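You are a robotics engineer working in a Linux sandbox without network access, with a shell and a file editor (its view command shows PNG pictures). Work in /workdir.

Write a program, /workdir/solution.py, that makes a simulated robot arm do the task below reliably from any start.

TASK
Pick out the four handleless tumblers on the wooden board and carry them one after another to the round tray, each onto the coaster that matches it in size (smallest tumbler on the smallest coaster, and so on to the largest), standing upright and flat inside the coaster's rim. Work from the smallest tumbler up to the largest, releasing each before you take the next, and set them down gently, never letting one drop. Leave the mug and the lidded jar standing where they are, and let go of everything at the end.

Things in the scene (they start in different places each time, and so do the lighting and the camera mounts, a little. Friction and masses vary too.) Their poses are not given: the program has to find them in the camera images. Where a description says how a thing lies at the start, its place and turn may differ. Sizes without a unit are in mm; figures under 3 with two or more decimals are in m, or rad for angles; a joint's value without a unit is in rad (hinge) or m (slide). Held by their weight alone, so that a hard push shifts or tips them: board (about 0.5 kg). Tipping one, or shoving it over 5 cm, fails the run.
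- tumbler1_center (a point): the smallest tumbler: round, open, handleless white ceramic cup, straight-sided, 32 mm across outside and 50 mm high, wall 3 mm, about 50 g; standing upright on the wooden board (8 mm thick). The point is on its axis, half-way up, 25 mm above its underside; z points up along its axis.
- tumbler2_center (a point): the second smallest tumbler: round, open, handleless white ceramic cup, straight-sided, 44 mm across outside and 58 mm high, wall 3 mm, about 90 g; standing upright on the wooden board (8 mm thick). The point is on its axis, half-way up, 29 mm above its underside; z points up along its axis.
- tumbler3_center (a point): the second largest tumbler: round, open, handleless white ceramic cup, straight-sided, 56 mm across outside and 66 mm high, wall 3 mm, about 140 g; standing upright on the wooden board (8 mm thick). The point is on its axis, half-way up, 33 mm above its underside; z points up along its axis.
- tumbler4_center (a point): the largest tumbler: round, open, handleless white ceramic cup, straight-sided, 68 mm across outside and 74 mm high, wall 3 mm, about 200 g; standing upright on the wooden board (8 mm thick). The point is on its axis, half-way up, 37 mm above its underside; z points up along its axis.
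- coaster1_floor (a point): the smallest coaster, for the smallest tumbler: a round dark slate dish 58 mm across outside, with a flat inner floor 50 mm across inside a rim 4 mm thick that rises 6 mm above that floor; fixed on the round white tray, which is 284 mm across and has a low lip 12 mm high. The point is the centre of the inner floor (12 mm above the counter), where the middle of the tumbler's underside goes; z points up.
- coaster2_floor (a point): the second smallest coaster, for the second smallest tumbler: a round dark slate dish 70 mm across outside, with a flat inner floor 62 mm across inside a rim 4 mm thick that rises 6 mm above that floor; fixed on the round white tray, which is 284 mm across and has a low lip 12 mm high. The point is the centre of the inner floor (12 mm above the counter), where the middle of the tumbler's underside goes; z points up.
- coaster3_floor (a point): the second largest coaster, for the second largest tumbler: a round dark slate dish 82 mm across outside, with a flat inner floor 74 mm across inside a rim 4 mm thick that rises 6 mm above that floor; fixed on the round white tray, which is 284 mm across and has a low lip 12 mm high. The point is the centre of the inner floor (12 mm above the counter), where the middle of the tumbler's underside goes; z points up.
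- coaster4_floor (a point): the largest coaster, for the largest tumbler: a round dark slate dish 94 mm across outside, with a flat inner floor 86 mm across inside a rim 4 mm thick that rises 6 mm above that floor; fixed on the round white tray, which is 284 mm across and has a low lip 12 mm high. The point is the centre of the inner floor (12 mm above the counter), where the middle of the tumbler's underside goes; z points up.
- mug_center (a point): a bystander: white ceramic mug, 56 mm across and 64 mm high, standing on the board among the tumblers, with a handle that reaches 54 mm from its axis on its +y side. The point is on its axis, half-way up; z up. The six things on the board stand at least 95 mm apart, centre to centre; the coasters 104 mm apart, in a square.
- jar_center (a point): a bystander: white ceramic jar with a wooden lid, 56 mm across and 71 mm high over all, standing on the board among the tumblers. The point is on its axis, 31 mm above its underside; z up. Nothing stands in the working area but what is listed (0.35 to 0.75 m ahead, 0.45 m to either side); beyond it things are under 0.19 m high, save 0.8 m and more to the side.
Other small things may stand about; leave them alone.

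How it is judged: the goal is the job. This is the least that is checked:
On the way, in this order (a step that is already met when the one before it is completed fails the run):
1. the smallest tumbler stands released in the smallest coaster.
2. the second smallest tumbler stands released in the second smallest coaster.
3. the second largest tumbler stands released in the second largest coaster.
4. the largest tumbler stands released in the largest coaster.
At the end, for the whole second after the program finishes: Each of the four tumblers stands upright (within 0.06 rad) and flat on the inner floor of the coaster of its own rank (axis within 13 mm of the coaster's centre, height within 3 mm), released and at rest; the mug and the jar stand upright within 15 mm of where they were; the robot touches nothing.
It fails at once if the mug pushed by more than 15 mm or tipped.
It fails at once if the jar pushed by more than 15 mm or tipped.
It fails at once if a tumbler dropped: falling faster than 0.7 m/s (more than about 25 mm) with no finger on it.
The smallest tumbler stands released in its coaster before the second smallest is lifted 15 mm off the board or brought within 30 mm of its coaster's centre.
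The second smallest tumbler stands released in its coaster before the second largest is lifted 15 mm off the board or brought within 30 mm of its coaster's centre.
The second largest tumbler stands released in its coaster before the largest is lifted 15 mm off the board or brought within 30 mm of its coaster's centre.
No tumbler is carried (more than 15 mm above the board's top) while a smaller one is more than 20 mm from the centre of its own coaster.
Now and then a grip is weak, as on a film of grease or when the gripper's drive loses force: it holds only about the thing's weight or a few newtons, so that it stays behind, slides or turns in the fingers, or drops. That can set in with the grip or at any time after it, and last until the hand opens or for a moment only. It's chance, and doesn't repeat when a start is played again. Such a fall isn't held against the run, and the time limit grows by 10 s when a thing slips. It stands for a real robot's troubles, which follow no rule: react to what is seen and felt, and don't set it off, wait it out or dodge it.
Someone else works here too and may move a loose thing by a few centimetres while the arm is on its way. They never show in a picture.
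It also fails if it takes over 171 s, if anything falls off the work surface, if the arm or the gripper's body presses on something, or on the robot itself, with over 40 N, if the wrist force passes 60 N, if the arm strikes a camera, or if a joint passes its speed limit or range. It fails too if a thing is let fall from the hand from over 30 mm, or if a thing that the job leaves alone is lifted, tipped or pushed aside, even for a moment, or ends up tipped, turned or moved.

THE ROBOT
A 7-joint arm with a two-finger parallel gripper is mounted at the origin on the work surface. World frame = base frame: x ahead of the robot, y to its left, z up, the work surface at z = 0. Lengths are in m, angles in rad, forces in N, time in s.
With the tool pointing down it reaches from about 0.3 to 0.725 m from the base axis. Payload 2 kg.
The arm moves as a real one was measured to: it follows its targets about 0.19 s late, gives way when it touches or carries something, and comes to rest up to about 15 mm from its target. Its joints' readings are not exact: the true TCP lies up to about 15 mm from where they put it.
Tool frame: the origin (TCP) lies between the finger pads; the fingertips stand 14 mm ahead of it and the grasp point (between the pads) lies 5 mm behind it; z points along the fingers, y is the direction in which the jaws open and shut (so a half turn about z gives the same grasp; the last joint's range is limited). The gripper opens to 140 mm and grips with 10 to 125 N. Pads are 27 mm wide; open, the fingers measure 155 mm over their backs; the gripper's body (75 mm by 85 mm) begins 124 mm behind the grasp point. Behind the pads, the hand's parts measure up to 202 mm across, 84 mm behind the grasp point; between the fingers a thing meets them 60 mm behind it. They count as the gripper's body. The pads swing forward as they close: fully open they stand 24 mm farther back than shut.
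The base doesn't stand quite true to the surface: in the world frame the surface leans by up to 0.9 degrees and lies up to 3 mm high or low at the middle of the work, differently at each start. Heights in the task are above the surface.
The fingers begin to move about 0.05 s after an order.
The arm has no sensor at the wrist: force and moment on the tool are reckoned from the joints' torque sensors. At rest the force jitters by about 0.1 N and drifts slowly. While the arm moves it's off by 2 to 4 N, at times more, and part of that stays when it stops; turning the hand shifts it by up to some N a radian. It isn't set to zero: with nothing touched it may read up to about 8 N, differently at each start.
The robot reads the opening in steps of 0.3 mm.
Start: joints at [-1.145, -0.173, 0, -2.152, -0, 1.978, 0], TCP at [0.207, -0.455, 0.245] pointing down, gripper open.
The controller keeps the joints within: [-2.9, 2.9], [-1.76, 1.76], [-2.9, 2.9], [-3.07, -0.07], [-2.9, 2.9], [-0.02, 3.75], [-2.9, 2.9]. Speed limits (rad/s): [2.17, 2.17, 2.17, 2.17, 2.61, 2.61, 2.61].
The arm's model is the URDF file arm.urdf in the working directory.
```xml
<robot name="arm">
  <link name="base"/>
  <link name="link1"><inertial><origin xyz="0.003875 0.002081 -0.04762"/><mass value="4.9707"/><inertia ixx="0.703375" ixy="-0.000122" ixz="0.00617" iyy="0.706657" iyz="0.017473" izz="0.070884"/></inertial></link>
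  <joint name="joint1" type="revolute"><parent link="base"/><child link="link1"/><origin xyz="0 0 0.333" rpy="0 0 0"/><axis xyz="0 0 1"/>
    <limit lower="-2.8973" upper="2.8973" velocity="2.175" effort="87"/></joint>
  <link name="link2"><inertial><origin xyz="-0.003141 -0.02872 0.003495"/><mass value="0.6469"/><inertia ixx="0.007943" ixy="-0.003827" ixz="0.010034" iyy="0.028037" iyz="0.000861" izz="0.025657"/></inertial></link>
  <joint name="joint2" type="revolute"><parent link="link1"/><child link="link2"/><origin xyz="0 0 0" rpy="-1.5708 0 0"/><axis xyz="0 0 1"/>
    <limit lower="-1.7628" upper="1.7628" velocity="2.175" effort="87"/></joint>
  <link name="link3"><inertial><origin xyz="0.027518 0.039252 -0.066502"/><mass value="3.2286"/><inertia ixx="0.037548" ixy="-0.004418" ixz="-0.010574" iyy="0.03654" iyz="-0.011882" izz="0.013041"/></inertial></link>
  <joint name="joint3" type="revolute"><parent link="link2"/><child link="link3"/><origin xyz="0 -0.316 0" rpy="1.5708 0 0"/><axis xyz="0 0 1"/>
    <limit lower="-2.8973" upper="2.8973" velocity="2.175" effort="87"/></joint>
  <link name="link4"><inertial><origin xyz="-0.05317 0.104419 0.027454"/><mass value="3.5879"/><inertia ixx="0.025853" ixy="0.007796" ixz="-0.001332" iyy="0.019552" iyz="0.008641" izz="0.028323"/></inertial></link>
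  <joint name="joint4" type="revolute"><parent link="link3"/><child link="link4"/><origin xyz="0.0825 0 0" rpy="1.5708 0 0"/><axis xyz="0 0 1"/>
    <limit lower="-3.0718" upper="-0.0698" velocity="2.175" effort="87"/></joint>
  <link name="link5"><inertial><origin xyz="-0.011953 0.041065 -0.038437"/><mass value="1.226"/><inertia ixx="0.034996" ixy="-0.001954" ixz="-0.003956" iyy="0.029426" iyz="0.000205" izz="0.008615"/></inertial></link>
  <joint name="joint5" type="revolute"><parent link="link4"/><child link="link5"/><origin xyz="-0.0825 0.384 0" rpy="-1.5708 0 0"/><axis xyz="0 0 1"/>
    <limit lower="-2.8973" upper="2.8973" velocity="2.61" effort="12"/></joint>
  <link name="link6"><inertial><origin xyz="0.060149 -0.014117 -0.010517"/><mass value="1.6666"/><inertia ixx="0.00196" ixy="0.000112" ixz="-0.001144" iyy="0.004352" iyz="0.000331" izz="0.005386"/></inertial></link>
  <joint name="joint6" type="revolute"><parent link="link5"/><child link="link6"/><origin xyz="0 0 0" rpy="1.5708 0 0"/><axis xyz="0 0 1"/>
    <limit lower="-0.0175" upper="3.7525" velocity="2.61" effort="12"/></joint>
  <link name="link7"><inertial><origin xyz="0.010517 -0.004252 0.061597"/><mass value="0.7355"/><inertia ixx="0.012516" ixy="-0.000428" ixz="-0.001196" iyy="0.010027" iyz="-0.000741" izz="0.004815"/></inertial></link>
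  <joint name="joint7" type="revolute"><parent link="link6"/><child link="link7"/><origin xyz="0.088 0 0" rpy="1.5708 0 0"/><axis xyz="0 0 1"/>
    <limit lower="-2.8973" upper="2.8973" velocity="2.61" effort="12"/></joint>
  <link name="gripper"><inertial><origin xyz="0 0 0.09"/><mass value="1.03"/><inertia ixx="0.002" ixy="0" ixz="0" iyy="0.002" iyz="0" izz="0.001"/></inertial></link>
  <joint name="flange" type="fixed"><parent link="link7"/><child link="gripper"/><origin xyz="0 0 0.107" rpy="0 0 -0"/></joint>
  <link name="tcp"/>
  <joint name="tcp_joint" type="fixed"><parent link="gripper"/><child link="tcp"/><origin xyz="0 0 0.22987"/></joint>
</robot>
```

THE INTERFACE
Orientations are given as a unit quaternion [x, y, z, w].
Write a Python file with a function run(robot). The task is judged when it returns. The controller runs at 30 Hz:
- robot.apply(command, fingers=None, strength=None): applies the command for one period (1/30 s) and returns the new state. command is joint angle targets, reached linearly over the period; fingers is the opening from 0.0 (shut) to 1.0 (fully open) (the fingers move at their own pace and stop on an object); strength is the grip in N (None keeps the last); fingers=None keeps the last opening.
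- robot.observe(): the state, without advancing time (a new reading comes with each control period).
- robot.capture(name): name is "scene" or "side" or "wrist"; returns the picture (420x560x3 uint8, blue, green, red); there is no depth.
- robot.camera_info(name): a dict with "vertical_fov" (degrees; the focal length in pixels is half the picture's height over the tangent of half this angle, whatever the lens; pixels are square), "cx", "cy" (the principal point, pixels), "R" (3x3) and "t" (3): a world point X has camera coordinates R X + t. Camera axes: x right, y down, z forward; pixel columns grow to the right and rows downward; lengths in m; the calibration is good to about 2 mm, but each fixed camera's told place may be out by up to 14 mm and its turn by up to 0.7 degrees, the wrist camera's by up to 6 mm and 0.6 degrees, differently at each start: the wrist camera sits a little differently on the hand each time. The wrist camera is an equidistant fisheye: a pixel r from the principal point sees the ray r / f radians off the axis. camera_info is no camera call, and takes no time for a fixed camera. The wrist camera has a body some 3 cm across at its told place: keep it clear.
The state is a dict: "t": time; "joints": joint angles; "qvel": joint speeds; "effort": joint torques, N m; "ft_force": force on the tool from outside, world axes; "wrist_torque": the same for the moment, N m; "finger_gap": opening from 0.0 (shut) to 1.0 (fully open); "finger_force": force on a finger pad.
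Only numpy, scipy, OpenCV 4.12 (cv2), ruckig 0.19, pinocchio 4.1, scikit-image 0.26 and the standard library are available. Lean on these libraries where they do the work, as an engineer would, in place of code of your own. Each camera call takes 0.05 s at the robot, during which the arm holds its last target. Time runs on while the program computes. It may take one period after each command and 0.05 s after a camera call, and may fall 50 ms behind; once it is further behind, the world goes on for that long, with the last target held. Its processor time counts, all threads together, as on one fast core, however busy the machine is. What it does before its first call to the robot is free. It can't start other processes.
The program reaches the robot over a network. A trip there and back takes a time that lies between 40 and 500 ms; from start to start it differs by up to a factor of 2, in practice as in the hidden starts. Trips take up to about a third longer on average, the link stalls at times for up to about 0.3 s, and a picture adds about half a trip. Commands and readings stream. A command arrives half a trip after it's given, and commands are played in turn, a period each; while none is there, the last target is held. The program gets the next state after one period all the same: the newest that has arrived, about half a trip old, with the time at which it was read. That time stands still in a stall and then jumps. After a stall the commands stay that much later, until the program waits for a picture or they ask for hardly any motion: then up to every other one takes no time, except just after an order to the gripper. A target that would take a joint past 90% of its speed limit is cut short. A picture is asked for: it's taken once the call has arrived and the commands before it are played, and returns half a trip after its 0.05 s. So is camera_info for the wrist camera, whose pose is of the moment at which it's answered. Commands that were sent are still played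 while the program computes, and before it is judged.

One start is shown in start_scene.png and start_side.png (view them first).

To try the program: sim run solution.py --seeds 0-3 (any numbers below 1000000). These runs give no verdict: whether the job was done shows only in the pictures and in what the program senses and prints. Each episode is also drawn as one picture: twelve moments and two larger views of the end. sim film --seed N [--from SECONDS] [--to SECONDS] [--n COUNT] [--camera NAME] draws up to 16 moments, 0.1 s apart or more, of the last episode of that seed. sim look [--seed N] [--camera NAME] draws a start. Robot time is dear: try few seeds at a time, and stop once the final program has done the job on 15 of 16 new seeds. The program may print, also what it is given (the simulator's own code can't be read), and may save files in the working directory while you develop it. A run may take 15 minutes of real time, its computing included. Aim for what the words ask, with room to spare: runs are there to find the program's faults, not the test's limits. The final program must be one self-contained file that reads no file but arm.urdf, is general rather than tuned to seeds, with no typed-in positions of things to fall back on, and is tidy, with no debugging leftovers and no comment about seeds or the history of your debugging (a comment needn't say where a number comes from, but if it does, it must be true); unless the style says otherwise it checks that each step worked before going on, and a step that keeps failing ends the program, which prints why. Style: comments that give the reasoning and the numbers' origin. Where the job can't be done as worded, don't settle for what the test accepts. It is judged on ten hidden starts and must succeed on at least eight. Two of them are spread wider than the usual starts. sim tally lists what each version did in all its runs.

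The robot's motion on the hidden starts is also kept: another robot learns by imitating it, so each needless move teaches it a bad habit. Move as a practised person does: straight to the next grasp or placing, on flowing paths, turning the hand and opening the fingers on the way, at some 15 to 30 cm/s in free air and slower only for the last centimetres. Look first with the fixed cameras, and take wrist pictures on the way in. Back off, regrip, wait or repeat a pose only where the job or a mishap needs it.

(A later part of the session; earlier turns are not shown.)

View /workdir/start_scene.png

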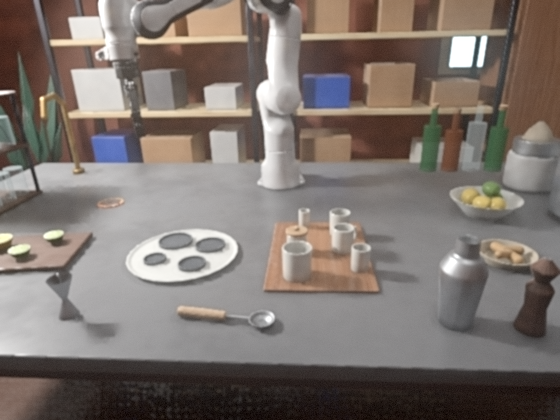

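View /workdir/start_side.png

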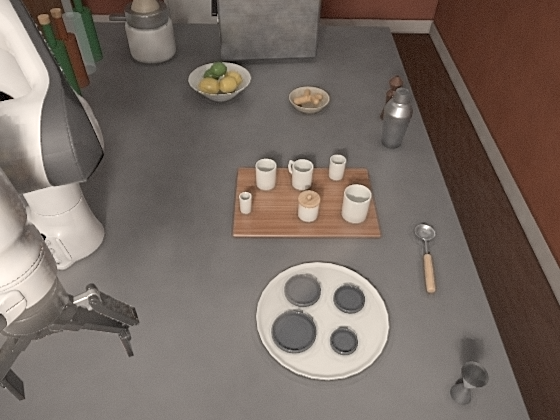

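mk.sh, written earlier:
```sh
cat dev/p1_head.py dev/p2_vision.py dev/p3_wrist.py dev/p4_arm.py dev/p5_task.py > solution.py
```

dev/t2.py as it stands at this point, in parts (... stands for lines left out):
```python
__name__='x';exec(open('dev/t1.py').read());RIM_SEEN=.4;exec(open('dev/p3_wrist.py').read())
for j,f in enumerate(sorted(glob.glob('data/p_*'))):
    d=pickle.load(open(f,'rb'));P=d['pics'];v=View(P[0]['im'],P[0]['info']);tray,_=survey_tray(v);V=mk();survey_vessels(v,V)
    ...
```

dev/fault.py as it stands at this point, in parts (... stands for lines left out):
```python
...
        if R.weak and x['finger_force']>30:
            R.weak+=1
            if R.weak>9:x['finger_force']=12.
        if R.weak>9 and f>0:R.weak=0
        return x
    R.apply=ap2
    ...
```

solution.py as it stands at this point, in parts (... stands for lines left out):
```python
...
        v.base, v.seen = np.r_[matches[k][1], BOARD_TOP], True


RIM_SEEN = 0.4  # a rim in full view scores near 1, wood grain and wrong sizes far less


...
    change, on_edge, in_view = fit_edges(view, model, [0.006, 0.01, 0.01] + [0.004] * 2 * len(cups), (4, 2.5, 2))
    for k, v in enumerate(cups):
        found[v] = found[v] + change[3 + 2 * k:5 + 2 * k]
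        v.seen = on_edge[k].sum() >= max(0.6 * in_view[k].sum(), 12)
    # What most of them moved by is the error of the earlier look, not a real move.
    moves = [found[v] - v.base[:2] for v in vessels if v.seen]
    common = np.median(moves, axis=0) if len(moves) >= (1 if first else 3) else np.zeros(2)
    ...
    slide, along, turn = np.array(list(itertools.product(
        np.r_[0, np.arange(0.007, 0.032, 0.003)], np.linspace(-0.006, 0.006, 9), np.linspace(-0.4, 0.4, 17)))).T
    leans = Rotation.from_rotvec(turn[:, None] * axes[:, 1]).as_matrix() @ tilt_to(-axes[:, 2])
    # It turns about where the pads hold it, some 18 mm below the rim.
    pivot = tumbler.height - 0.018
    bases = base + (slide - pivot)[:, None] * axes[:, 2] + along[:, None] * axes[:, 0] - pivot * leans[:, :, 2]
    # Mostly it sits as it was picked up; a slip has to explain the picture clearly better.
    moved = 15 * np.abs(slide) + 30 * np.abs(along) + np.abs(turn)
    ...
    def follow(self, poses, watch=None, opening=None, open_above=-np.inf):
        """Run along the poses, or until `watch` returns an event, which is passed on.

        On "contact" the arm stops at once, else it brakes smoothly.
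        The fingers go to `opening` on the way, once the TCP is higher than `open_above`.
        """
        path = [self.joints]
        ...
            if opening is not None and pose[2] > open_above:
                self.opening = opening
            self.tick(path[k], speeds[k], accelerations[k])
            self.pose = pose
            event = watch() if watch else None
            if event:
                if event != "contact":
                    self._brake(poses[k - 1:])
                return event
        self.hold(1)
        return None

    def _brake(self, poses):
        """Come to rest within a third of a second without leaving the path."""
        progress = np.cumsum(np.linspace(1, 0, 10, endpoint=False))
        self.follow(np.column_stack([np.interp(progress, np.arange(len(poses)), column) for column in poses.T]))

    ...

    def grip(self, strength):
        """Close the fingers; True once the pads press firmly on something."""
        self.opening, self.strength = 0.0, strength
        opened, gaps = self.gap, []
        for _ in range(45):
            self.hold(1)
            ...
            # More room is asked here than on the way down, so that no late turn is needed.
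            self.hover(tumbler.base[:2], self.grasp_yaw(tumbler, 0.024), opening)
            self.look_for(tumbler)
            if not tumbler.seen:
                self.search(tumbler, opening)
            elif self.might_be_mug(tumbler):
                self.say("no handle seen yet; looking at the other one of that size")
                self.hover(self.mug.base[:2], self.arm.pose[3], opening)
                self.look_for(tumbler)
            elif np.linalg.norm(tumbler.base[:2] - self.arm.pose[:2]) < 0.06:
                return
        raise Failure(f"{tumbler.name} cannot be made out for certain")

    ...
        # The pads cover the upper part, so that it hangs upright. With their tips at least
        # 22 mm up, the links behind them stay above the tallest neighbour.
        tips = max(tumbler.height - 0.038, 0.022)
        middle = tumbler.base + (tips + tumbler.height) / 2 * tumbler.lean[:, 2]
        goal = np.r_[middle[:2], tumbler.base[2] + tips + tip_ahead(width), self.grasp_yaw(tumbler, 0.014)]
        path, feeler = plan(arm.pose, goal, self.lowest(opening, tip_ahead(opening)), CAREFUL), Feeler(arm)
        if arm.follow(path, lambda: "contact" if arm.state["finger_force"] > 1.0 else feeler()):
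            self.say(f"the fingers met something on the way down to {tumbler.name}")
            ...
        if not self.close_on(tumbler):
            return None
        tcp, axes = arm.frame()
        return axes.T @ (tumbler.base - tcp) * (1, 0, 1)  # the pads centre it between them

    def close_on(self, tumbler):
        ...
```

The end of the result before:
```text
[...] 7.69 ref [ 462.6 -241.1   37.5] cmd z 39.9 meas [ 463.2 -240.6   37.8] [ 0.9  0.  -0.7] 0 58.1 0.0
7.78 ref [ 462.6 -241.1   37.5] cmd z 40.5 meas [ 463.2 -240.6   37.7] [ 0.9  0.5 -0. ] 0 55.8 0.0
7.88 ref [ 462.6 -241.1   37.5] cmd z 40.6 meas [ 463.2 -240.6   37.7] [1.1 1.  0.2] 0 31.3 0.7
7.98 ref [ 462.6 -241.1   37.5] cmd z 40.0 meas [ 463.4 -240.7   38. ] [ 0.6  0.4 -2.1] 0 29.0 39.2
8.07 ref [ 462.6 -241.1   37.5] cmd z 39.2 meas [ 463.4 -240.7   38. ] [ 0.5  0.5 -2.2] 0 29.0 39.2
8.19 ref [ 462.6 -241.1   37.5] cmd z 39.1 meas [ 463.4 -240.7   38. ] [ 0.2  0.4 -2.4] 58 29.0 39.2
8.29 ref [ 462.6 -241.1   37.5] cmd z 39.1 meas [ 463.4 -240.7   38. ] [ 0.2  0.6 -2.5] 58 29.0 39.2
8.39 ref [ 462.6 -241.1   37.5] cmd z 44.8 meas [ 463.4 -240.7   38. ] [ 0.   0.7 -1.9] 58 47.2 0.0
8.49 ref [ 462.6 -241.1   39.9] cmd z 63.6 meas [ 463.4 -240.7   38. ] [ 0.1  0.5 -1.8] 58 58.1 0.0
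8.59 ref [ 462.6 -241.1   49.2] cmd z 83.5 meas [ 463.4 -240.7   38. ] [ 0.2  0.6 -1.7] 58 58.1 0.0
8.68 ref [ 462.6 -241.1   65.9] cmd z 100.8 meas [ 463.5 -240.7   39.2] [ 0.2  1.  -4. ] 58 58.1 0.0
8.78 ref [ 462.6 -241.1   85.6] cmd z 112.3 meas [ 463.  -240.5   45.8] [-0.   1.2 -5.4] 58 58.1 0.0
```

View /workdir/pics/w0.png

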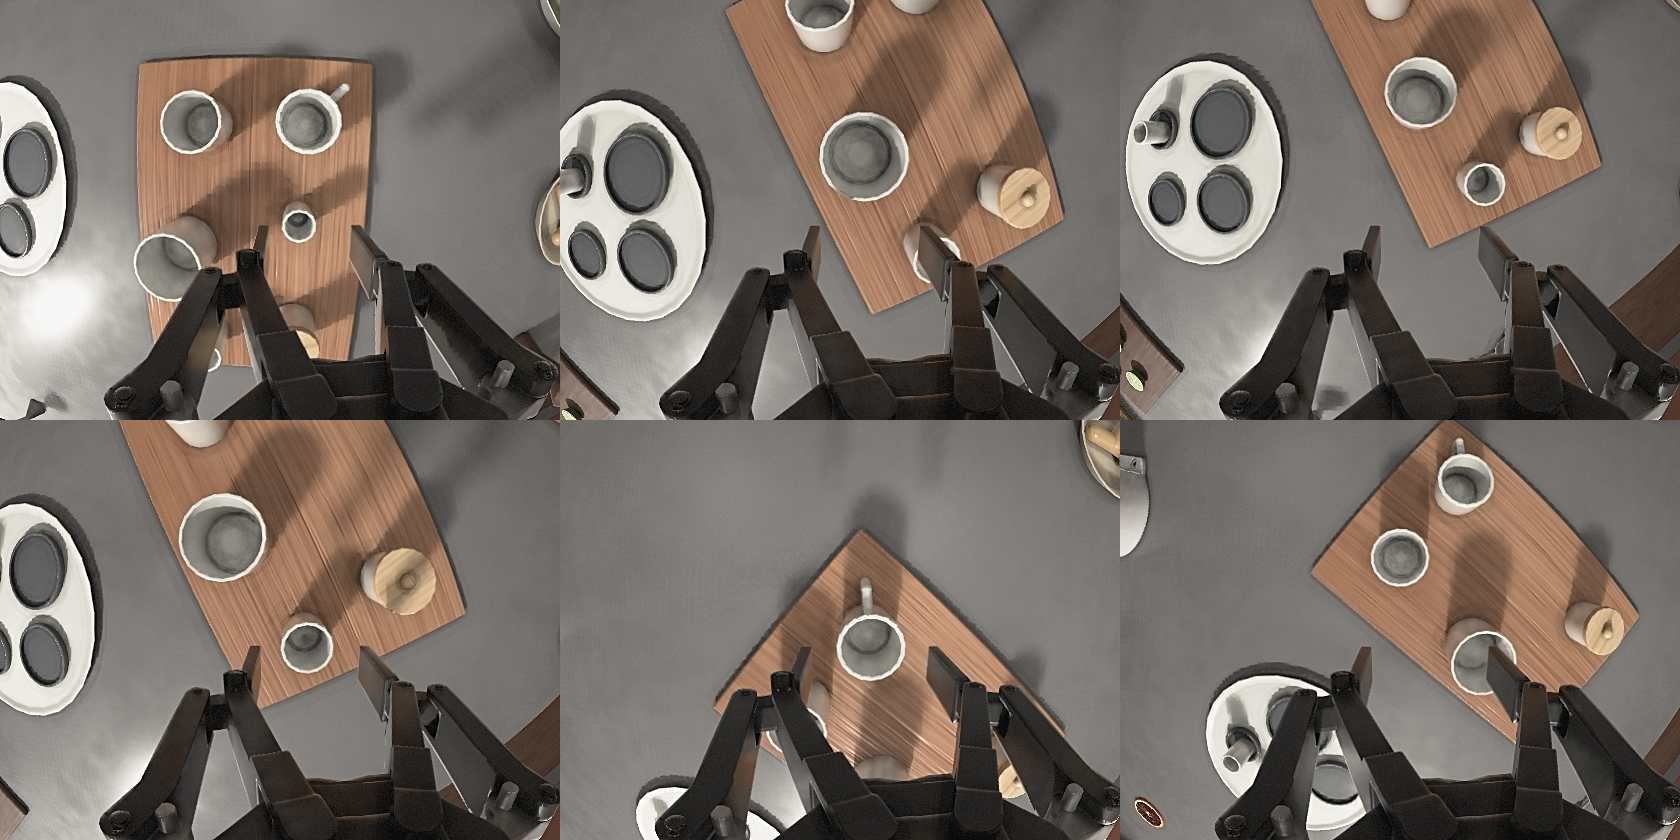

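```bash
cd /workdir; python - <<'E'
s=open('dev/p3_wrist.py').read()
s=s.replace('''        v.seen = on_edge[k].sum() >= max(0.6 * in_view[k].sum(), 12)
''','''        # A third of a rim confirms a place; a real move takes two thirds, as a foot can pass for less.
        moved = np.linalg.norm(found[v] - v.base[:2]) > 0.015 + 1.5 * v.doubt
        v.seen = on_edge[k].mean() >= max(0.6 * in_view[k].mean(), 2 / 3 if moved else 1 / 3)
''')
s=s.replace('''    # It turns about where the pads hold it, some 18 mm below the rim.
    pivot = tumbler.height - 0.018
''','''    pivot = tumbler.height - HELD_BELOW_RIM
''').replace("RIM_SEEN = 0.4 ","HELD_BELOW_RIM = 0.018  # the middle of where the pads hold a tumbler\nRIM_SEEN = 0.4 ")
open('dev/p3_wrist.py','w').write(s)
s=open('dev/p4_arm.py').read()
s=s.replace('''        self.opening, self.strength = 0.0, strength
''','''        for _ in range(20):  # an old reading of the last grip must not pass for this one
            if self.gap > self.opening - 0.004:
                break
            self.hold(1)
        self.opening, self.strength = 0.0, strength
''')
s=s.replace('''        On "contact" the arm stops at once, else it brakes smoothly.
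''','''        Going straight down the arm then stops at once; otherwise it brakes smoothly.
''')
s=s.replace('''            self.pose = pose
            event = watch() if watch else None
            if event:
                if event != "contact":
''','''            step_down, step_across = self.pose[2] - pose[2], np.linalg.norm((self.pose - pose)[:2])
            self.pose = pose
            event = watch() if watch else None
            if event:
                if event != "contact" and step_down < step_across:
''').replace("within a third of a second","within a quarter of a second").replace("np.linspace(1, 0, 10, endpoint=False)","np.linspace(1, 0, 7, endpoint=False)")
open('dev/p4_arm.py','w').write(s)
s=open('dev/p5_task.py').read()
s=s.replace('''            if not tumbler.seen:
                self.search''','''            below = np.linalg.norm(tumbler.base[:2] - self.arm.pose[:2]) < 0.06
            if not below:  # it was moved far, or the hand has come to the mug
                continue
            if not tumbler.seen:
                self.search''').replace('''            elif np.linalg.norm(tumbler.base[:2] - self.arm.pose[:2]) < 0.06:
                return''','''            else:
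                return''').replace('''            below = np.linalg.norm(tumbler.base[:2] - self.arm.pose[:2]) < 0.06
            if not below:  # it was moved far, or the hand has come to the mug
                continue''','''            if np.linalg.norm(tumbler.base[:2] - self.arm.pose[:2]) > 0.06:
                continue  # it was moved far, or the hand has come to the mug''')
s=s.replace('''        middle = tumbler.base + (tips + tumbler.height) / 2 * tumbler.lean[:, 2]
        goal = np.r_[middle[:2], tumbler.base[2] + tips + tip_ahead(width), self.grasp_yaw(tumbler, 0.014)]
''','''        # One that leans after a fall is taken where it is held, as if it hung straight from there.
        base = tumbler.base + (tumbler.height - HELD_BELOW_RIM) * (tumbler.lean[:, 2] - UP)
        goal = np.r_[base + (tips + tip_ahead(width)) * UP, self.grasp_yaw(tumbler, 0.014)]
''').replace("axes.T @ (tumbler.base - tcp) * (1, 0, 1)","axes.T @ (base - tcp) * (1, 0, 1)")
open('dev/p5_task.py','w').write(s)
E
sh dev/mk.sh; sed -i 's/if R.weak>9 and f>0:R.weak=0/if R.weak>9 and x["finger_gap"]>.35:R.weak=0/' dev/fault.py; sim run dev/fault.py --seeds 32,36; sed -n '/^# ======.* Arm/,$p' solution.py
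```

```text
seed 32: ran (55.77 s, 1.0 s of it while the program computed)
  peaks (forces smoothed over 0.04 s; joint_speed as a share of its limit): {'wrist_N': 7.78, 'joint_speed': 0.53}
  printed:
       5.4 s  the grip on tumbler 1 has gone weak; putting it back to grip it anew
      13.7 s  tumbler 1 stands 2.1 mm from its coaster's centre
       t2 shifted
       moved False tumbler 2 [ 46. -58.   4.] True
      26.0 s  tumbler 2 stands 3.4 mm from its coaster's centre
       swapped
      38.3 s  tumbler 3 stands 0.2 mm from its coaster's centre
       misaimed
      48.3 s  tumbler 4 does not stand flat in its coaster
       fallen search from [0.511 0.388 0.018] -> (array([0.511, 0.391, 0.018]), np.float64(7.8))
       held tumbler 4 [ 7.1 -0.7 -0.7] [-9.  1.] 0.84
      53.5 s  tumbler 4 stands 0.6 mm from its coaster's centre
      54.3 s  all four tumblers are in their coasters
    data/f_24620.pkl
seed 36: ran (51.06 s, 0.98 s of it while the program computed)
  peaks (forces smoothed over 0.04 s; joint_speed as a share of its limit): {'wrist_N': 10.46, 'joint_speed': 0.56}
  printed:
       6.4 s  the grip on tumbler 1 has gone weak; putting it back to grip it anew
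      13.3 s  tumbler 1 stands 1.9 mm from its coaster's centre
       t2 shifted
       moved False tumbler 2 [-57.  39.  -1.] True
      24.5 s  tumbler 2 stands 2.0 mm from its coaster's centre
       swapped
      34.2 s  tumbler 3 stands 2.9 mm from its coaster's centre
       misaimed
      43.0 s  tumbler 4 does not stand flat in its coaster
       fallen search from [ 0.695 -0.099  0.016] -> (array([ 0.695, -0.102,  0.023]), np.float64(4.8))
       held tumbler 4 [ 4.8 -0.9 -0.2] [-5.  1.] 0.97
      48.7 s  tumbler 4 stands 0.3 mm from its coaster's centre
      49.5 s  all four tumblers are in their coasters
    data/f_19244.pkl
seed 32 drawn, picture: /workdir/pics/film_53_32.png
seed 36 drawn, picture: /workdir/pics/film_53_36.png
2 run
# ================================= Arm =================================

# The arm behaves like springs and dampers in each joint and at the flange, with dry
# friction. These figures come from fitting that model to logged test moves.
JOINT_SPRINGS = np.array([28.0, 27.0, 52.0, 24.0, 35.0, 22.0, 8.2])
JOINT_DAMPERS = np.array([4.0, 7.6, 5.2, 5.6, 3.0, 2.1, 1.1])
FLANGE_SPRINGS = np.array([406.0] * 3 + [15.0] * 3)
FLANGE_DAMPERS = np.array([39.0] * 3 + [2.0] * 3)
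FRICTION = np.array([0.70, 0.98, 0.63, 0.95, 0.5, 0.55, 0.37])
TORQUE_BIAS = np.array([-0.12, 0.68, -0.16, -0.32, 0.0, 0.0, 0.0])
ROTOR_INERTIA = 0.05

# Top speed, acceleration and jerk.
ACROSS = (0.29, 0.8, 5.0)
VERTICAL = (0.20, 0.8, 6.0)
CAREFUL = (0.12, 0.5, 5.0)  # going down among the vessels
TURNING = (1.2, 3.0, 20.0)
TOUCH_SPEED = 0.02
WRIST_RANGE = 2.6  # of the last joint's 2.9


def profile(distance, limits, end_speed=0.0):
    """The way covered after each control period of a smooth move from rest."""
    if abs(distance) < 1e-5:
        return np.array([distance])
    order, path = ruckig.InputParameter(1), ruckig.Trajectory(1)
    order.target_position, order.target_velocity = [abs(distance)], [end_speed]
    order.max_velocity, order.max_acceleration, order.max_jerk = ([limit] for limit in limits)
    ruckig.Ruckig(1).calculate(order, path)
    count = int(np.ceil(path.duration / DT))
    return np.sign(distance) * np.array([path.at_time(path.duration * k / count)[0][0] for k in range(1, count + 1)])


def delayed(values, start, count):
    """`values` laid into `count` periods from period `start`: 0 before, the last after."""
    return np.r_[np.zeros(start), values, np.full(count - start - len(values), values[-1])]


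def plan(start, goal, lowest, descent=VERTICAL, end_speed=0.0):
    """One flowing arc from pose to pose: rise, cross and sink overlap as far as they may.

    `lowest(xy)` gives the least safe height of the TCP at each place. Right above the
    start and the goal the hand may be lower, as it only moves up or down there.
    """
    span, turn = goal[:2] - start[:2], goal[3] - start[3]
    length = np.linalg.norm(span)
    # Crossing and turning share one timing, that of whichever takes longer.
    shares = [profile(d, limits) / d for d, limits in ((length, ACROSS), (turn, TURNING)) if abs(d) > 1e-5]
    share = max(shares, key=len, default=np.ones(1))
    xy = start[:2] + share[:, None] * span
    # The 40 mm for the turn is about the radius at which the pads swing round.
    sweep = length + 0.04 * abs(turn)
    leaving, arriving = share * sweep < 0.003, (1 - share) * sweep < 0.003
    floor = np.where(leaving | arriving, -np.inf, lowest(xy))
    top = max(start[2], goal[2], floor.max() + 0.010)  # room to round the corners
    rise, sink = profile(top - start[2], VERTICAL), profile(goal[2] - top, descent, end_speed)

    for wait in range(len(rise) + 1):
        count = max(wait + len(share), len(rise))
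        if np.all(start[2] + delayed(rise, 0, count)[wait:wait + len(share)] >= floor):
            break
    for sink_from in range(max(wait + len(share) - len(sink), len(rise) // 2), count + 1):
        total = max(count, sink_from + len(sink))
        z = start[2] + delayed(rise, 0, total) + delayed(sink, sink_from, total)
        if np.all(z[wait:wait + len(share)] >= floor):
            break
    share = delayed(share, wait, total)
    return np.column_stack([start[:2] + share[:, None] * span, z, start[3] + share * turn])


def creep(pose, down_to):
    """Straight down from the pose at touching speed."""
    return pose - np.arange(0, pose[2] - down_to, TOUCH_SPEED * DT)[1:, None] * (0, 0, 1, 0)


def tool_axes(yaw):
    c, s = np.cos(yaw), np.sin(yaw)
    return np.array([[c, s, 0], [s, -c, 0], [0, 0, -1.0]])


class Arm:
    """Follows hand poses closely by ordering what the springs need to get there."""

    def __init__(self, robot):
        self.robot = robot
        self.model = pin.buildModelFromUrdf("arm.urdf")
        self.data = self.model.createData()
        self.tcp, self.flange = (self.model.getFrameId(name) for name in ("tcp", "gripper"))
        self.state = robot.observe()
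        self.joints = self.state["joints"].copy()  # where the joints are meant to be
        self.pose = self.measured_pose()
        self.recent = [self.joints] * 16
        self.slide = np.zeros(7)  # which way each joint is being helped over its friction
        self.load = 0.0
        self.opening, self.strength = MAX_GAP, None

    @property
    def gap(self):
        return self.state["finger_gap"] * MAX_GAP

    def frame(self, joints=None):
        """The TCP and the tool's axes, by default from the latest reading."""
        pin.framesForwardKinematics(self.model, self.data, self.state["joints"] if joints is None else joints)
        placement = self.data.oMf[self.tcp]
        return placement.translation.copy(), placement.rotation.copy()

    def measured_pose(self):
        tcp, axes = self.frame()
        # Of the yaws a whole turn apart, take the one that the last joint really has.
        rough = self.state["joints"][0] - self.state["joints"][6]
        yaw = np.arctan2(axes[1, 0], axes[0, 0])
        return np.r_[tcp, rough + (yaw - rough + np.pi) % (2 * np.pi) - np.pi]

    def jacobian(self, joints, frame):
        return pin.computeFrameJacobian(self.model, self.data, joints, frame, pin.LOCAL_WORLD_ALIGNED)

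    def solve(self, pose, joints):
        """Inverse kinematics from a nearby solution; joint 3 stays at 0, the elbow up."""
        wanted = tool_axes(pose[3])
        for _ in range(12):
            tcp, axes = self.frame(joints)
            error = np.r_[pose[:3] - tcp, pin.log3(wanted @ axes.T), -joints[2]]
            if np.abs(error).max() < 1e-5:
                break
            joints = joints + np.linalg.solve(np.vstack([self.jacobian(joints, self.tcp), np.eye(7)[2]]), error)
        inside = (joints > self.model.lowerPositionLimit + 0.03) & (joints < self.model.upperPositionLimit - 0.03)
        if np.abs(error).max() > 1e-3 or not inside.all():
            raise Failure(f"the arm cannot reach {pose[:3].round(3)}")
        return joints

    def tick(self, joints, speed=np.zeros(7), acceleration=np.zeros(7)):
        """One control period towards `joints`, with the lag and the friction made up for."""
        # A reading answers a target of 0.1 to 0.5 s ago; take the one that fits it best.
        errors = np.array(self.recent[:-2]) - self.state["joints"]
        error = errors[np.linalg.norm(errors, axis=1).argmin()]
        # At rest the help stays below the friction, so that it cannot cause hunting.
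        help_ = np.tanh((0.4 * speed + error) / 0.002) * np.interp(np.abs(speed), [0, 0.02], [0.8, 1.0])
        self.slide += 0.6 * (help_ - self.slide)

        jacobian = self.jacobian(joints, self.flange)
        springs = np.diag(JOINT_SPRINGS) + jacobian.T * FLANGE_SPRINGS @ jacobian
        dampers = np.diag(JOINT_DAMPERS) + jacobian.T * FLANGE_DAMPERS @ jacobian
        torque = pin.rnea(self.model, self.data, joints, speed, acceleration).copy()
        torque -= pin.computeGeneralizedGravity(self.model, self.data, joints)
        torque += ROTOR_INERTIA * acceleration + dampers @ speed + FRICTION * self.slide - TORQUE_BIAS
        torque += jacobian[2] * 9.81 * self.load
        self.state = self.robot.apply(joints + np.linalg.solve(springs, torque), self.opening / MAX_GAP, self.strength)
        self.joints, self.recent = joints, self.recent[1:] + [joints]

    def hold(self, periods):
        for _ in range(periods):
            self.tick(self.joints)

    def follow(self, poses, watch=None, opening=None, open_above=-np.inf):
        """Run along the poses, or until `watch` returns an event, which is passed on.

        Going straight down the arm then stops at once; otherwise it brakes smoothly.
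        The fingers go to `opening` on the way, once the TCP is higher than `open_above`.
        """
        path = [self.joints]
        for pose in poses:
            path.append(self.solve(pose, path[-1]))
        path = np.array(path + path[-1:])
        speeds = np.gradient(path, DT, axis=0)
        accelerations = np.gradient(speeds, DT, axis=0)
        for k, pose in enumerate(poses, 1):
            if opening is not None and pose[2] > open_above:
                self.opening = opening
            self.tick(path[k], speeds[k], accelerations[k])
            step_down, step_across = self.pose[2] - pose[2], np.linalg.norm((self.pose - pose)[:2])
            self.pose = pose
            event = watch() if watch else None
            if event:
                if event != "contact" and step_down < step_across:
                    self._brake(poses[k - 1:])
                return event
        self.hold(1)
        return None

    def _brake(self, poses):
        """Come to rest within a quarter of a second without leaving the path."""
        progress = np.cumsum(np.linspace(1, 0, 7, endpoint=False))
        self.follow(np.column_stack([np.interp(progress, np.arange(len(poses)), column) for column in poses.T]))

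    def rise(self, height):
        self.follow(self.pose + profile(height, VERTICAL)[:, None] * (0, 0, 1, 0))

    def grip(self, strength):
        """Close the fingers; True once the pads press firmly on something."""
        for _ in range(20):  # an old reading of the last grip must not pass for this one
            if self.gap > self.opening - 0.004:
                break
            self.hold(1)
        self.opening, self.strength = 0.0, strength
        opened, gaps = self.gap, []
        for _ in range(45):
            self.hold(1)
            if self.state["finger_force"] > strength / 2:
                return True
            gaps.append((self.state["t"], self.gap))
            # The force builds up within 0.1 s of the fingers' stopping, or not at all.
            if any(self.state["t"] - t > 0.2 and gap < opened - 0.005 and gap - self.gap < 0.001 for t, gap in gaps):
                break
        return False

    def open(self, opening):
        self.opening = opening
        self.hold(7)  # the fingers start after 0.05 s and need 0.1 s for 26 mm

    def give_way(self):
        """Stop pressing on what has been touched: aim at the height the hand really has."""
        self.pose = np.r_[self.pose[:2], max(self.pose[2], self.frame()[0][2]), self.pose[3]]
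        self.joints = self.solve(self.pose, self.joints)
        self.recent = [self.joints] * len(self.recent)

    def capture(self, name):
        """A picture; the reading that comes back with it is of the same moment."""
        image = self.robot.capture(name)
        self.state = self.robot.observe()
        self.recent = [self.joints] * len(self.recent)
        return image


class Feeler:
    """Watches a descent for the moment when the hand, or what it holds, meets something.

    A light touch is only believed below `expected_below`, where the TCP should be by then.
    """

    def __init__(self, arm, expected_below=-np.inf):
        self.arm, self.expected_below = arm, expected_below
        self.readings = []

    def __call__(self):
        state = self.arm.state
        if not self.readings or state["t"] > self.readings[-1][0]:
            self.readings.append((state["t"], self.arm.frame()[0][2], state["ft_force"][2]))
        t, z, force = np.array(self.readings).T
        now = t > t[-1] - 0.11
        before = ~now & (t > t[-1] - 0.6)
        if not before.any():
            return None
        # The force reading wanders by 2 to 4 N as the arm moves, so alone it needs more.
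        if force[-2:].min() - np.median(force[t < t[0] + 0.5]) > 7.0:
            return "contact"
        # A light touch shows sooner, as a hand that had been sinking and has now stopped.
        stopped = now.sum() > 1 and z[before][-1] - z[-1] < 0.25 * TOUCH_SPEED * (t[-1] - t[before][-1])
        pressing = force[now].mean() - np.median(force[before]) > 0.8
        return "contact" if stopped and pressing and z[-1] < self.expected_below else None


# ================================= Job =================================

GRIP = 40.0  # N: twenty times the largest tumbler's weight
FINGER_ROOM = 0.013  # between each open pad and the tumbler; the aim is good to about 3 mm
SIDE_ROOM, HEAD_ROOM = 0.030, 0.012  # kept when passing beside or over a thing
AIM_TOLERANCE = COASTER_PLAY - 0.003  # leaves 3 mm for the error of measurement
STANDING = 0.7  # share of a released tumbler's edges that must show; usually over 0.85 do
ATTEMPTS = 5


class Job:
    def __init__(self, robot):
        self.arm = Arm(robot)
        self.tumblers = [Vessel(f"tumbler {k + 1}", *size) for k, size in enumerate(TUMBLERS)]
        self.mug = Vessel("mug", *MUG)
        self.vessels = self.tumblers + [self.mug, Vessel("jar", *JAR)]
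        self.placed = []
        self.board_seen = self.tray_seen = False  # by the wrist camera
        self.survey(robot)

    def say(self, text):
        print(f"{self.arm.state['t']:6.1f} s  {text}")

    # ---- Looking ----
< truncated lines 313-393 >
...urn tumbler is self.tumblers[2] and self.mug.handle_votes.max() - tumbler.handle_votes.max() < 0.4

    def update_tray(self, view):
        for other in self.placed:
            view.hide_cylinder(other.base, other.radius, other.height)
        tray, support = locate_tray(view, self.tray)
        if support < 0.6:
            return False
        for other in self.placed:
            other.base = other.base + tray.centre - self.tray.centre
        self.tray, self.tray_seen = tray, True
        return True

    # ---- Keeping clear ----

    def discs(self, skip=None):
        """Everything that stands about, as rows of x, y, radius and top."""
        rows = [(*v.base[:2], v.radius + v.doubt, v.base[2] + v.height) for v in self.vessels if v is not skip]
        mug, top = self.mug, self.mug.base[2] + self.mug.height
        if mug.handle_votes.max() > 0.3:
            tip = mug.base + (HANDLE_REACH - 0.010) * unit(HANDLE_DIRECTIONS[mug.handle_votes.argmax()])
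            rows.append((*tip[:2], 0.014 + mug.doubt, top))
        else:  # the handle may point anywhere
            rows.append((*mug.base[:2], HANDLE_REACH + mug.doubt, top))
        return np.array(rows)

    def lowest(self, gap, hang, skip=None, room=SIDE_ROOM):
        """The least safe TCP height by place, for a hand that reaches `hang` below it."""
        discs = self.discs(skip)
        hand = np.hypot(gap / 2 + PAD_THICKNESS, PAD_HALF_WIDTH)
        ground = max(self.tray.floor(k)[2] for k in range(4)) + COASTER_TOP - COASTER_FLOOR

        def height(xy):
            near = np.linalg.norm(xy[:, None] - discs[:, :2], axis=-1) < discs[:, 2] + hand + room
            return np.where(near, discs[:, 3], ground).max(1) + HEAD_ROOM + hang

        return height

    def choose_yaw(self, xy, penalty):
        """The yaw at `xy` that best trades `penalty(yaws)` against turning the hand."""
        bearing = np.arctan2(xy[1], xy[0])
        yaws = self.arm.pose[3] + np.radians(np.arange(-270, 271, 3))
        yaws = yaws[np.abs(yaws - bearing) < WRIST_RANGE]
        # A little pull to the middle of the last joint's range leaves room for later turns.
        cost = penalty(yaws) + np.abs(yaws - self.arm.pose[3]) + 0.2 * (yaws - bearing) ** 2
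        return yaws[cost.argmin()]

    def grasp_yaw(self, tumbler, room):
        """A yaw at which both open pads stay `room` from the neighbours, or most nearly so."""
        discs = self.discs(tumbler)
        offsets = discs[:, :2] - tumbler.base[:2]
        middle = tumbler.radius + FINGER_ROOM + PAD_THICKNESS / 2

        def crowding(yaws):
            x = np.abs(unit(yaws)[:, :2] @ offsets.T) - PAD_HALF_WIDTH
            y = np.abs(np.abs(unit(yaws + np.pi / 2)[:, :2] @ offsets.T) - middle) - PAD_THICKNESS / 2
            clearance = (np.hypot(np.maximum(x, 0), np.maximum(y, 0)) - discs[:, 2]).min(1)
            return np.maximum(room - clearance, 0) / 0.004  # 4 mm of room are worth a radian

        return self.choose_yaw(tumbler.base, crowding)

    # ---- Picking ----

    def hover(self, xy, yaw, opening, higher=0.0):
        """Go to just above the tallest vessel at `xy`, setting the fingers on the way."""
        arm = self.arm
        # Until the wrist camera has seen the board, heights are only as good as the joint readings.
        hang = tip_ahead(0.0) + (0.0 if self.board_seen else 0.018)
        tallest = max(v.base[2] + v.height for v in self.vessels if v not in self.placed)
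        goal = np.r_[xy, tallest + HEAD_ROOM + 0.010 + hang + higher, yaw]
        over_vessels = self.lowest(max(opening, arm.opening), hang)

        def lowest(path):
            if self.board_seen:
                return over_vessels(path)
            # The arm starts outside the working area, where things stand up to 0.19 m high.
            outside = (path[:, 0] < 0.35) | (np.abs(path[:, 1]) > 0.45)
            outside &= np.linalg.norm(path - xy, axis=1) > 0.1
            return np.maximum(over_vessels(path), outside * (0.19 + HEAD_ROOM + hang))

        beside = over_vessels(arm.pose[None, :2])[0] - HEAD_ROOM
        arm.follow(plan(arm.pose, goal, lowest), opening=opening, open_above=beside)

    def approach(self, tumbler):
        """Come over the tumbler, until a picture shows it below the hand."""
        opening = 2 * (tumbler.radius + FINGER_ROOM)
        for _ in range(ATTEMPTS):
            # More room is asked here than on the way down, so that no late turn is needed.
            self.hover(tumbler.base[:2], self.grasp_yaw(tumbler, 0.024), opening)
            self.look_for(tumbler)
            if np.linalg.norm(tumbler.base[:2] - self.arm.pose[:2]) > 0.06:
                continue  # it was moved far, or the hand has come to the mug
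            if not tumbler.seen:
                self.search(tumbler, opening)
            elif self.might_be_mug(tumbler):
                self.say("no handle seen yet; looking at the other one of that size")
                self.hover(self.mug.base[:2], self.arm.pose[3], opening)
                self.look_for(tumbler)
            else:
                return
        raise Failure(f"{tumbler.name} cannot be made out for certain")

    def search(self, tumbler, opening):
        """Look from higher up: beyond the fingers, then over the rest of the board."""
        yaw = self.arm.pose[3]
        board = np.mean([v.base for v in self.vessels if v not in self.placed], axis=0)
        for spot in (tumbler.base, (tumbler.base + board) / 2 if tumbler.fallen else board):
            self.hover((spot + 0.06 * unit(yaw))[:2], yaw, opening, higher=0.06)
            self.look_for(tumbler)
            if tumbler.seen:
                return
        raise Failure(f"{tumbler.name} is not standing where it should be"
                      + ("; it may have tipped over in its fall" if tumbler.fallen else ""))

    def grasp(self, tumbler):
        """Go down and take hold; returns where its base is in the tool frame, or None."""
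        arm, width = self.arm, 2 * tumbler.radius
        opening = arm.opening
        # The pads cover the upper part, so that it hangs upright. With their tips at least
        # 22 mm up, the links behind them stay above the tallest neighbour.
        tips = max(tumbler.height - 0.038, 0.022)
        # One that leans after a fall is taken where it is held, as if it hung straight from there.
        base = tumbler.base + (tumbler.height - HELD_BELOW_RIM) * (tumbler.lean[:, 2] - UP)
        goal = np.r_[base + (tips + tip_ahead(width)) * UP, self.grasp_yaw(tumbler, 0.014)]
        path, feeler = plan(arm.pose, goal, self.lowest(opening, tip_ahead(opening)), CAREFUL), Feeler(arm)
        if arm.follow(path, lambda: "contact" if arm.state["finger_force"] > 1.0 else feeler()):
            self.say(f"the fingers met something on the way down to {tumbler.name}")
            arm.give_way()
            return None

        if not self.close_on(tumbler):
            return None
        tcp, axes = arm.frame()
        return axes.T @ (base - tcp) * (1, 0, 1)  # the pads centre it between them

    def close_on(self, tumbler):
        """Grip, and check by the opening that it is this tumbler; else open again."""
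        arm, width = self.arm, 2 * tumbler.radius
        if arm.grip(GRIP) and abs(arm.gap - width) < 0.0055:  # the sizes are 12 mm apart
            return True
        self.say(f"no firm grip on {tumbler.name}")
        arm.open(width + 2 * FINGER_ROOM)
        return False

    # ---- Carrying and placing ----

    def lost(self, tumbler):
        """Whether the fingers have closed on air; if so, note where the tumbler fell."""
        if self.arm.gap > 2 * tumbler.radius - 0.008:
            return None
        # Counter, tray, board and coaster floors all lie within 8 mm of the board's top.
        tumbler.base = np.r_[self.arm.frame()[0][:2], tumbler.base[2]]
        tumbler.fallen = True
        self.say(f"{tumbler.name} slipped out of the fingers")
        return "lost"

    def carry(self, rank, in_hand):
        """Take the tumbler to just above its coaster; False if it is lost on the way."""
        arm, tumbler, floor = self.arm, self.tumblers[rank], self.tray.floor(rank)
        # The camera sits on the tool's -x side, and the fingers hide the other. Turn the
        # hand, if need be, so that the rest of the tray does not lie wholly behind them.
        yaw = self.choose_yaw(floor, lambda yaws: 10 * np.maximum(-0.3 - np.cos(yaws - self.tray.angles[rank]), 0))
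        z = floor[2] + in_hand[2] + (0.032 if self.tray_seen else 0.045)
        goal = np.r_[floor[:2] - (tool_axes(yaw) @ in_hand)[:2], z, yaw]
        clear = self.lowest(2 * tumbler.radius, in_hand[2], tumbler)
        # Go straight up until the fingertips are past its rim: should it stay behind,
        # they then leave it standing.
        past_rim = tumbler.base[2] + tumbler.height + tip_ahead(0.0) + 0.003

        def lowest(path):
            return np.maximum(clear(path), past_rim * (np.linalg.norm(path - tumbler.base[:2], axis=1) < 0.05))

        start, forces = arm.pose, []

        def mishap():
            # A grip that fades at the lift is renewed. Later on the coaster is as near a
            # place to put it down as any, so the hand goes on.
            forces.append(arm.state["finger_force"])
            faded = len(forces) > 3 and max(forces[-2:]) < 0.7 * GRIP
            at_start = np.linalg.norm((arm.pose - start)[:2]) < 0.02
            return self.lost(tumbler) or ("weak" if faded and at_start and regrips < 2 else None)

        for regrips in itertools.count():
            arm.load = MASSES[rank]
            forces.clear()
            event = arm.follow(plan(arm.pose, goal, lowest), mishap)
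            if event != "weak":
                return event is None
            self.say(f"the grip on {tumbler.name} has gone weak; putting it back to grip it anew")
            if not self.regrip(tumbler, start, in_hand):
                return False

    def regrip(self, tumbler, pose, in_hand):
        """Stand the tumbler back where it was taken at `pose`, open and close again."""
        arm, width = self.arm, 2 * tumbler.radius
        lowest = self.lowest(width, in_hand[2], tumbler, room=0.008)
        near = pose + (0, 0, 0.006, 0)
        path = np.vstack([plan(arm.pose, near, lowest, CAREFUL, TOUCH_SPEED), creep(near, pose[2] - 0.001)])
        feeler = Feeler(arm)
        event = arm.follow(path, lambda: self.lost(tumbler) or feeler())
        if event == "lost":
            return False
        if event:  # it has slid down in the fingers and stands already
            arm.give_way()
        arm.load = 0.0
        arm.open(width + 2 * FINGER_ROOM)
        return not event and self.close_on(tumbler)

    def set_down(self, rank, as_picked):
        """Lower the tumbler until it touches the coaster's floor; False if it is lost."""
        arm, tumbler, in_hand = self.arm, self.tumblers[rank], as_picked
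        for _ in range(ATTEMPTS):
            view = self.look()
            if self.lost(tumbler):
                return False
            tcp, axes = arm.frame()
            base, lean, support = locate_held(view, tumbler, tcp + axes @ as_picked, axes)
            if support > 0.55:
                in_hand = axes.T @ (base - tcp)
            view.hide_cylinder(tcp + axes @ in_hand, tumbler.radius, tumbler.height, lean[:, 2])
            if self.update_tray(view):
                floor = self.tray.floor(rank)
                touch = np.r_[floor - tool_axes(arm.pose[3]) @ in_hand, arm.pose[3]]
                # The height is known to 5 mm: slow down by then, and creep on until the floor
                # is felt. 16 mm too low it must be down, and is sliding in the fingers.
                near = touch + (0, 0, 0.006, 0)
                lowest = self.lowest(2 * tumbler.radius, in_hand[2], tumbler, room=0.008)
                path = np.vstack([plan(arm.pose, near, lowest, CAREFUL, TOUCH_SPEED),
                                  creep(near, floor[2] + as_picked[2] - 0.016)])
                feeler = Feeler(arm, expected_below=touch[2] + 0.005)
                if arm.follow(path, lambda: self.lost(tumbler) or feeler()) == "lost":
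                    return False
                arm.give_way()
                tcp, axes = arm.frame()
                if np.linalg.norm((tcp + axes @ in_hand - floor)[:2]) < AIM_TOLERANCE:
                    return True
            self.say(f"{tumbler.name} is not surely over its coaster; rising to aim again")
            arm.rise(0.03)
        raise Failure(f"{tumbler.name} cannot be aimed at its coaster")

    def release(self, rank):
        """Open the fingers, and see where the tumbler has come to stand."""
        arm, tumbler = self.arm, self.tumblers[rank]
        arm.load = 0.0
        arm.open(2 * (tumbler.radius + FINGER_ROOM))
        base, lean, support = locate_released(self.look(), tumbler, self.tray.floor(rank), self.tray.lean)
        tumbler.seen = support > STANDING
        tumbler.base, tumbler.lean = (base, lean) if tumbler.seen else (self.tray.floor(rank), np.eye(3))

    def in_coaster(self, rank):
        """Whether the tumbler was last seen flat inside the rim, which it tilts 0.09 rad or more to sit on."""
        tumbler = self.tumblers[rank]
        offset = np.linalg.norm((tumbler.base - self.tray.floor(rank))[:2])
        tilt = np.arccos(min(tumbler.lean[:, 2] @ self.tray.lean[:, 2], 1.0))
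        if not (tumbler.seen and self.tray_seen and offset < COASTER_PLAY and tilt < 0.06):
            return False
        self.say(f"{tumbler.name} stands {offset * 1000:.1f} mm from its coaster's centre")
        return True

    def transfer(self, rank):
        """Get one tumbler into its coaster, starting over from wherever a mishap leaves it."""
        tumbler = self.tumblers[rank]
        for _ in range(ATTEMPTS):
            self.approach(tumbler)
            if tumbler.fallen and self.in_coaster(rank):
                break
            in_hand = self.grasp(tumbler)
            if in_hand is not None and self.carry(rank, in_hand) and self.set_down(rank, in_hand):
                self.release(rank)
                if self.in_coaster(rank):
                    break
                self.say(f"{tumbler.name} does not stand flat in its coaster")
                tumbler.fallen = True
            self.arm.load = 0.0
        else:
            raise Failure(f"{tumbler.name} was not placed in {ATTEMPTS} attempts")
        self.placed.append(tumbler)

    def withdraw(self):
        """Rise until the fingertips are well clear of everything."""
        self.arm.rise(max(self.discs()[:, 3].max() + 0.03 + tip_ahead(0.0) - self.arm.pose[2], 0.0))


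def run(robot):
    try:
        job = Job(robot)
        for rank in range(len(TUMBLERS)):
            job.transfer(rank)
        job.withdraw()
        job.say("all four tumblers are in their coasters")
    except Failure as failure:
        print(f"Stopped: {failure}")
```

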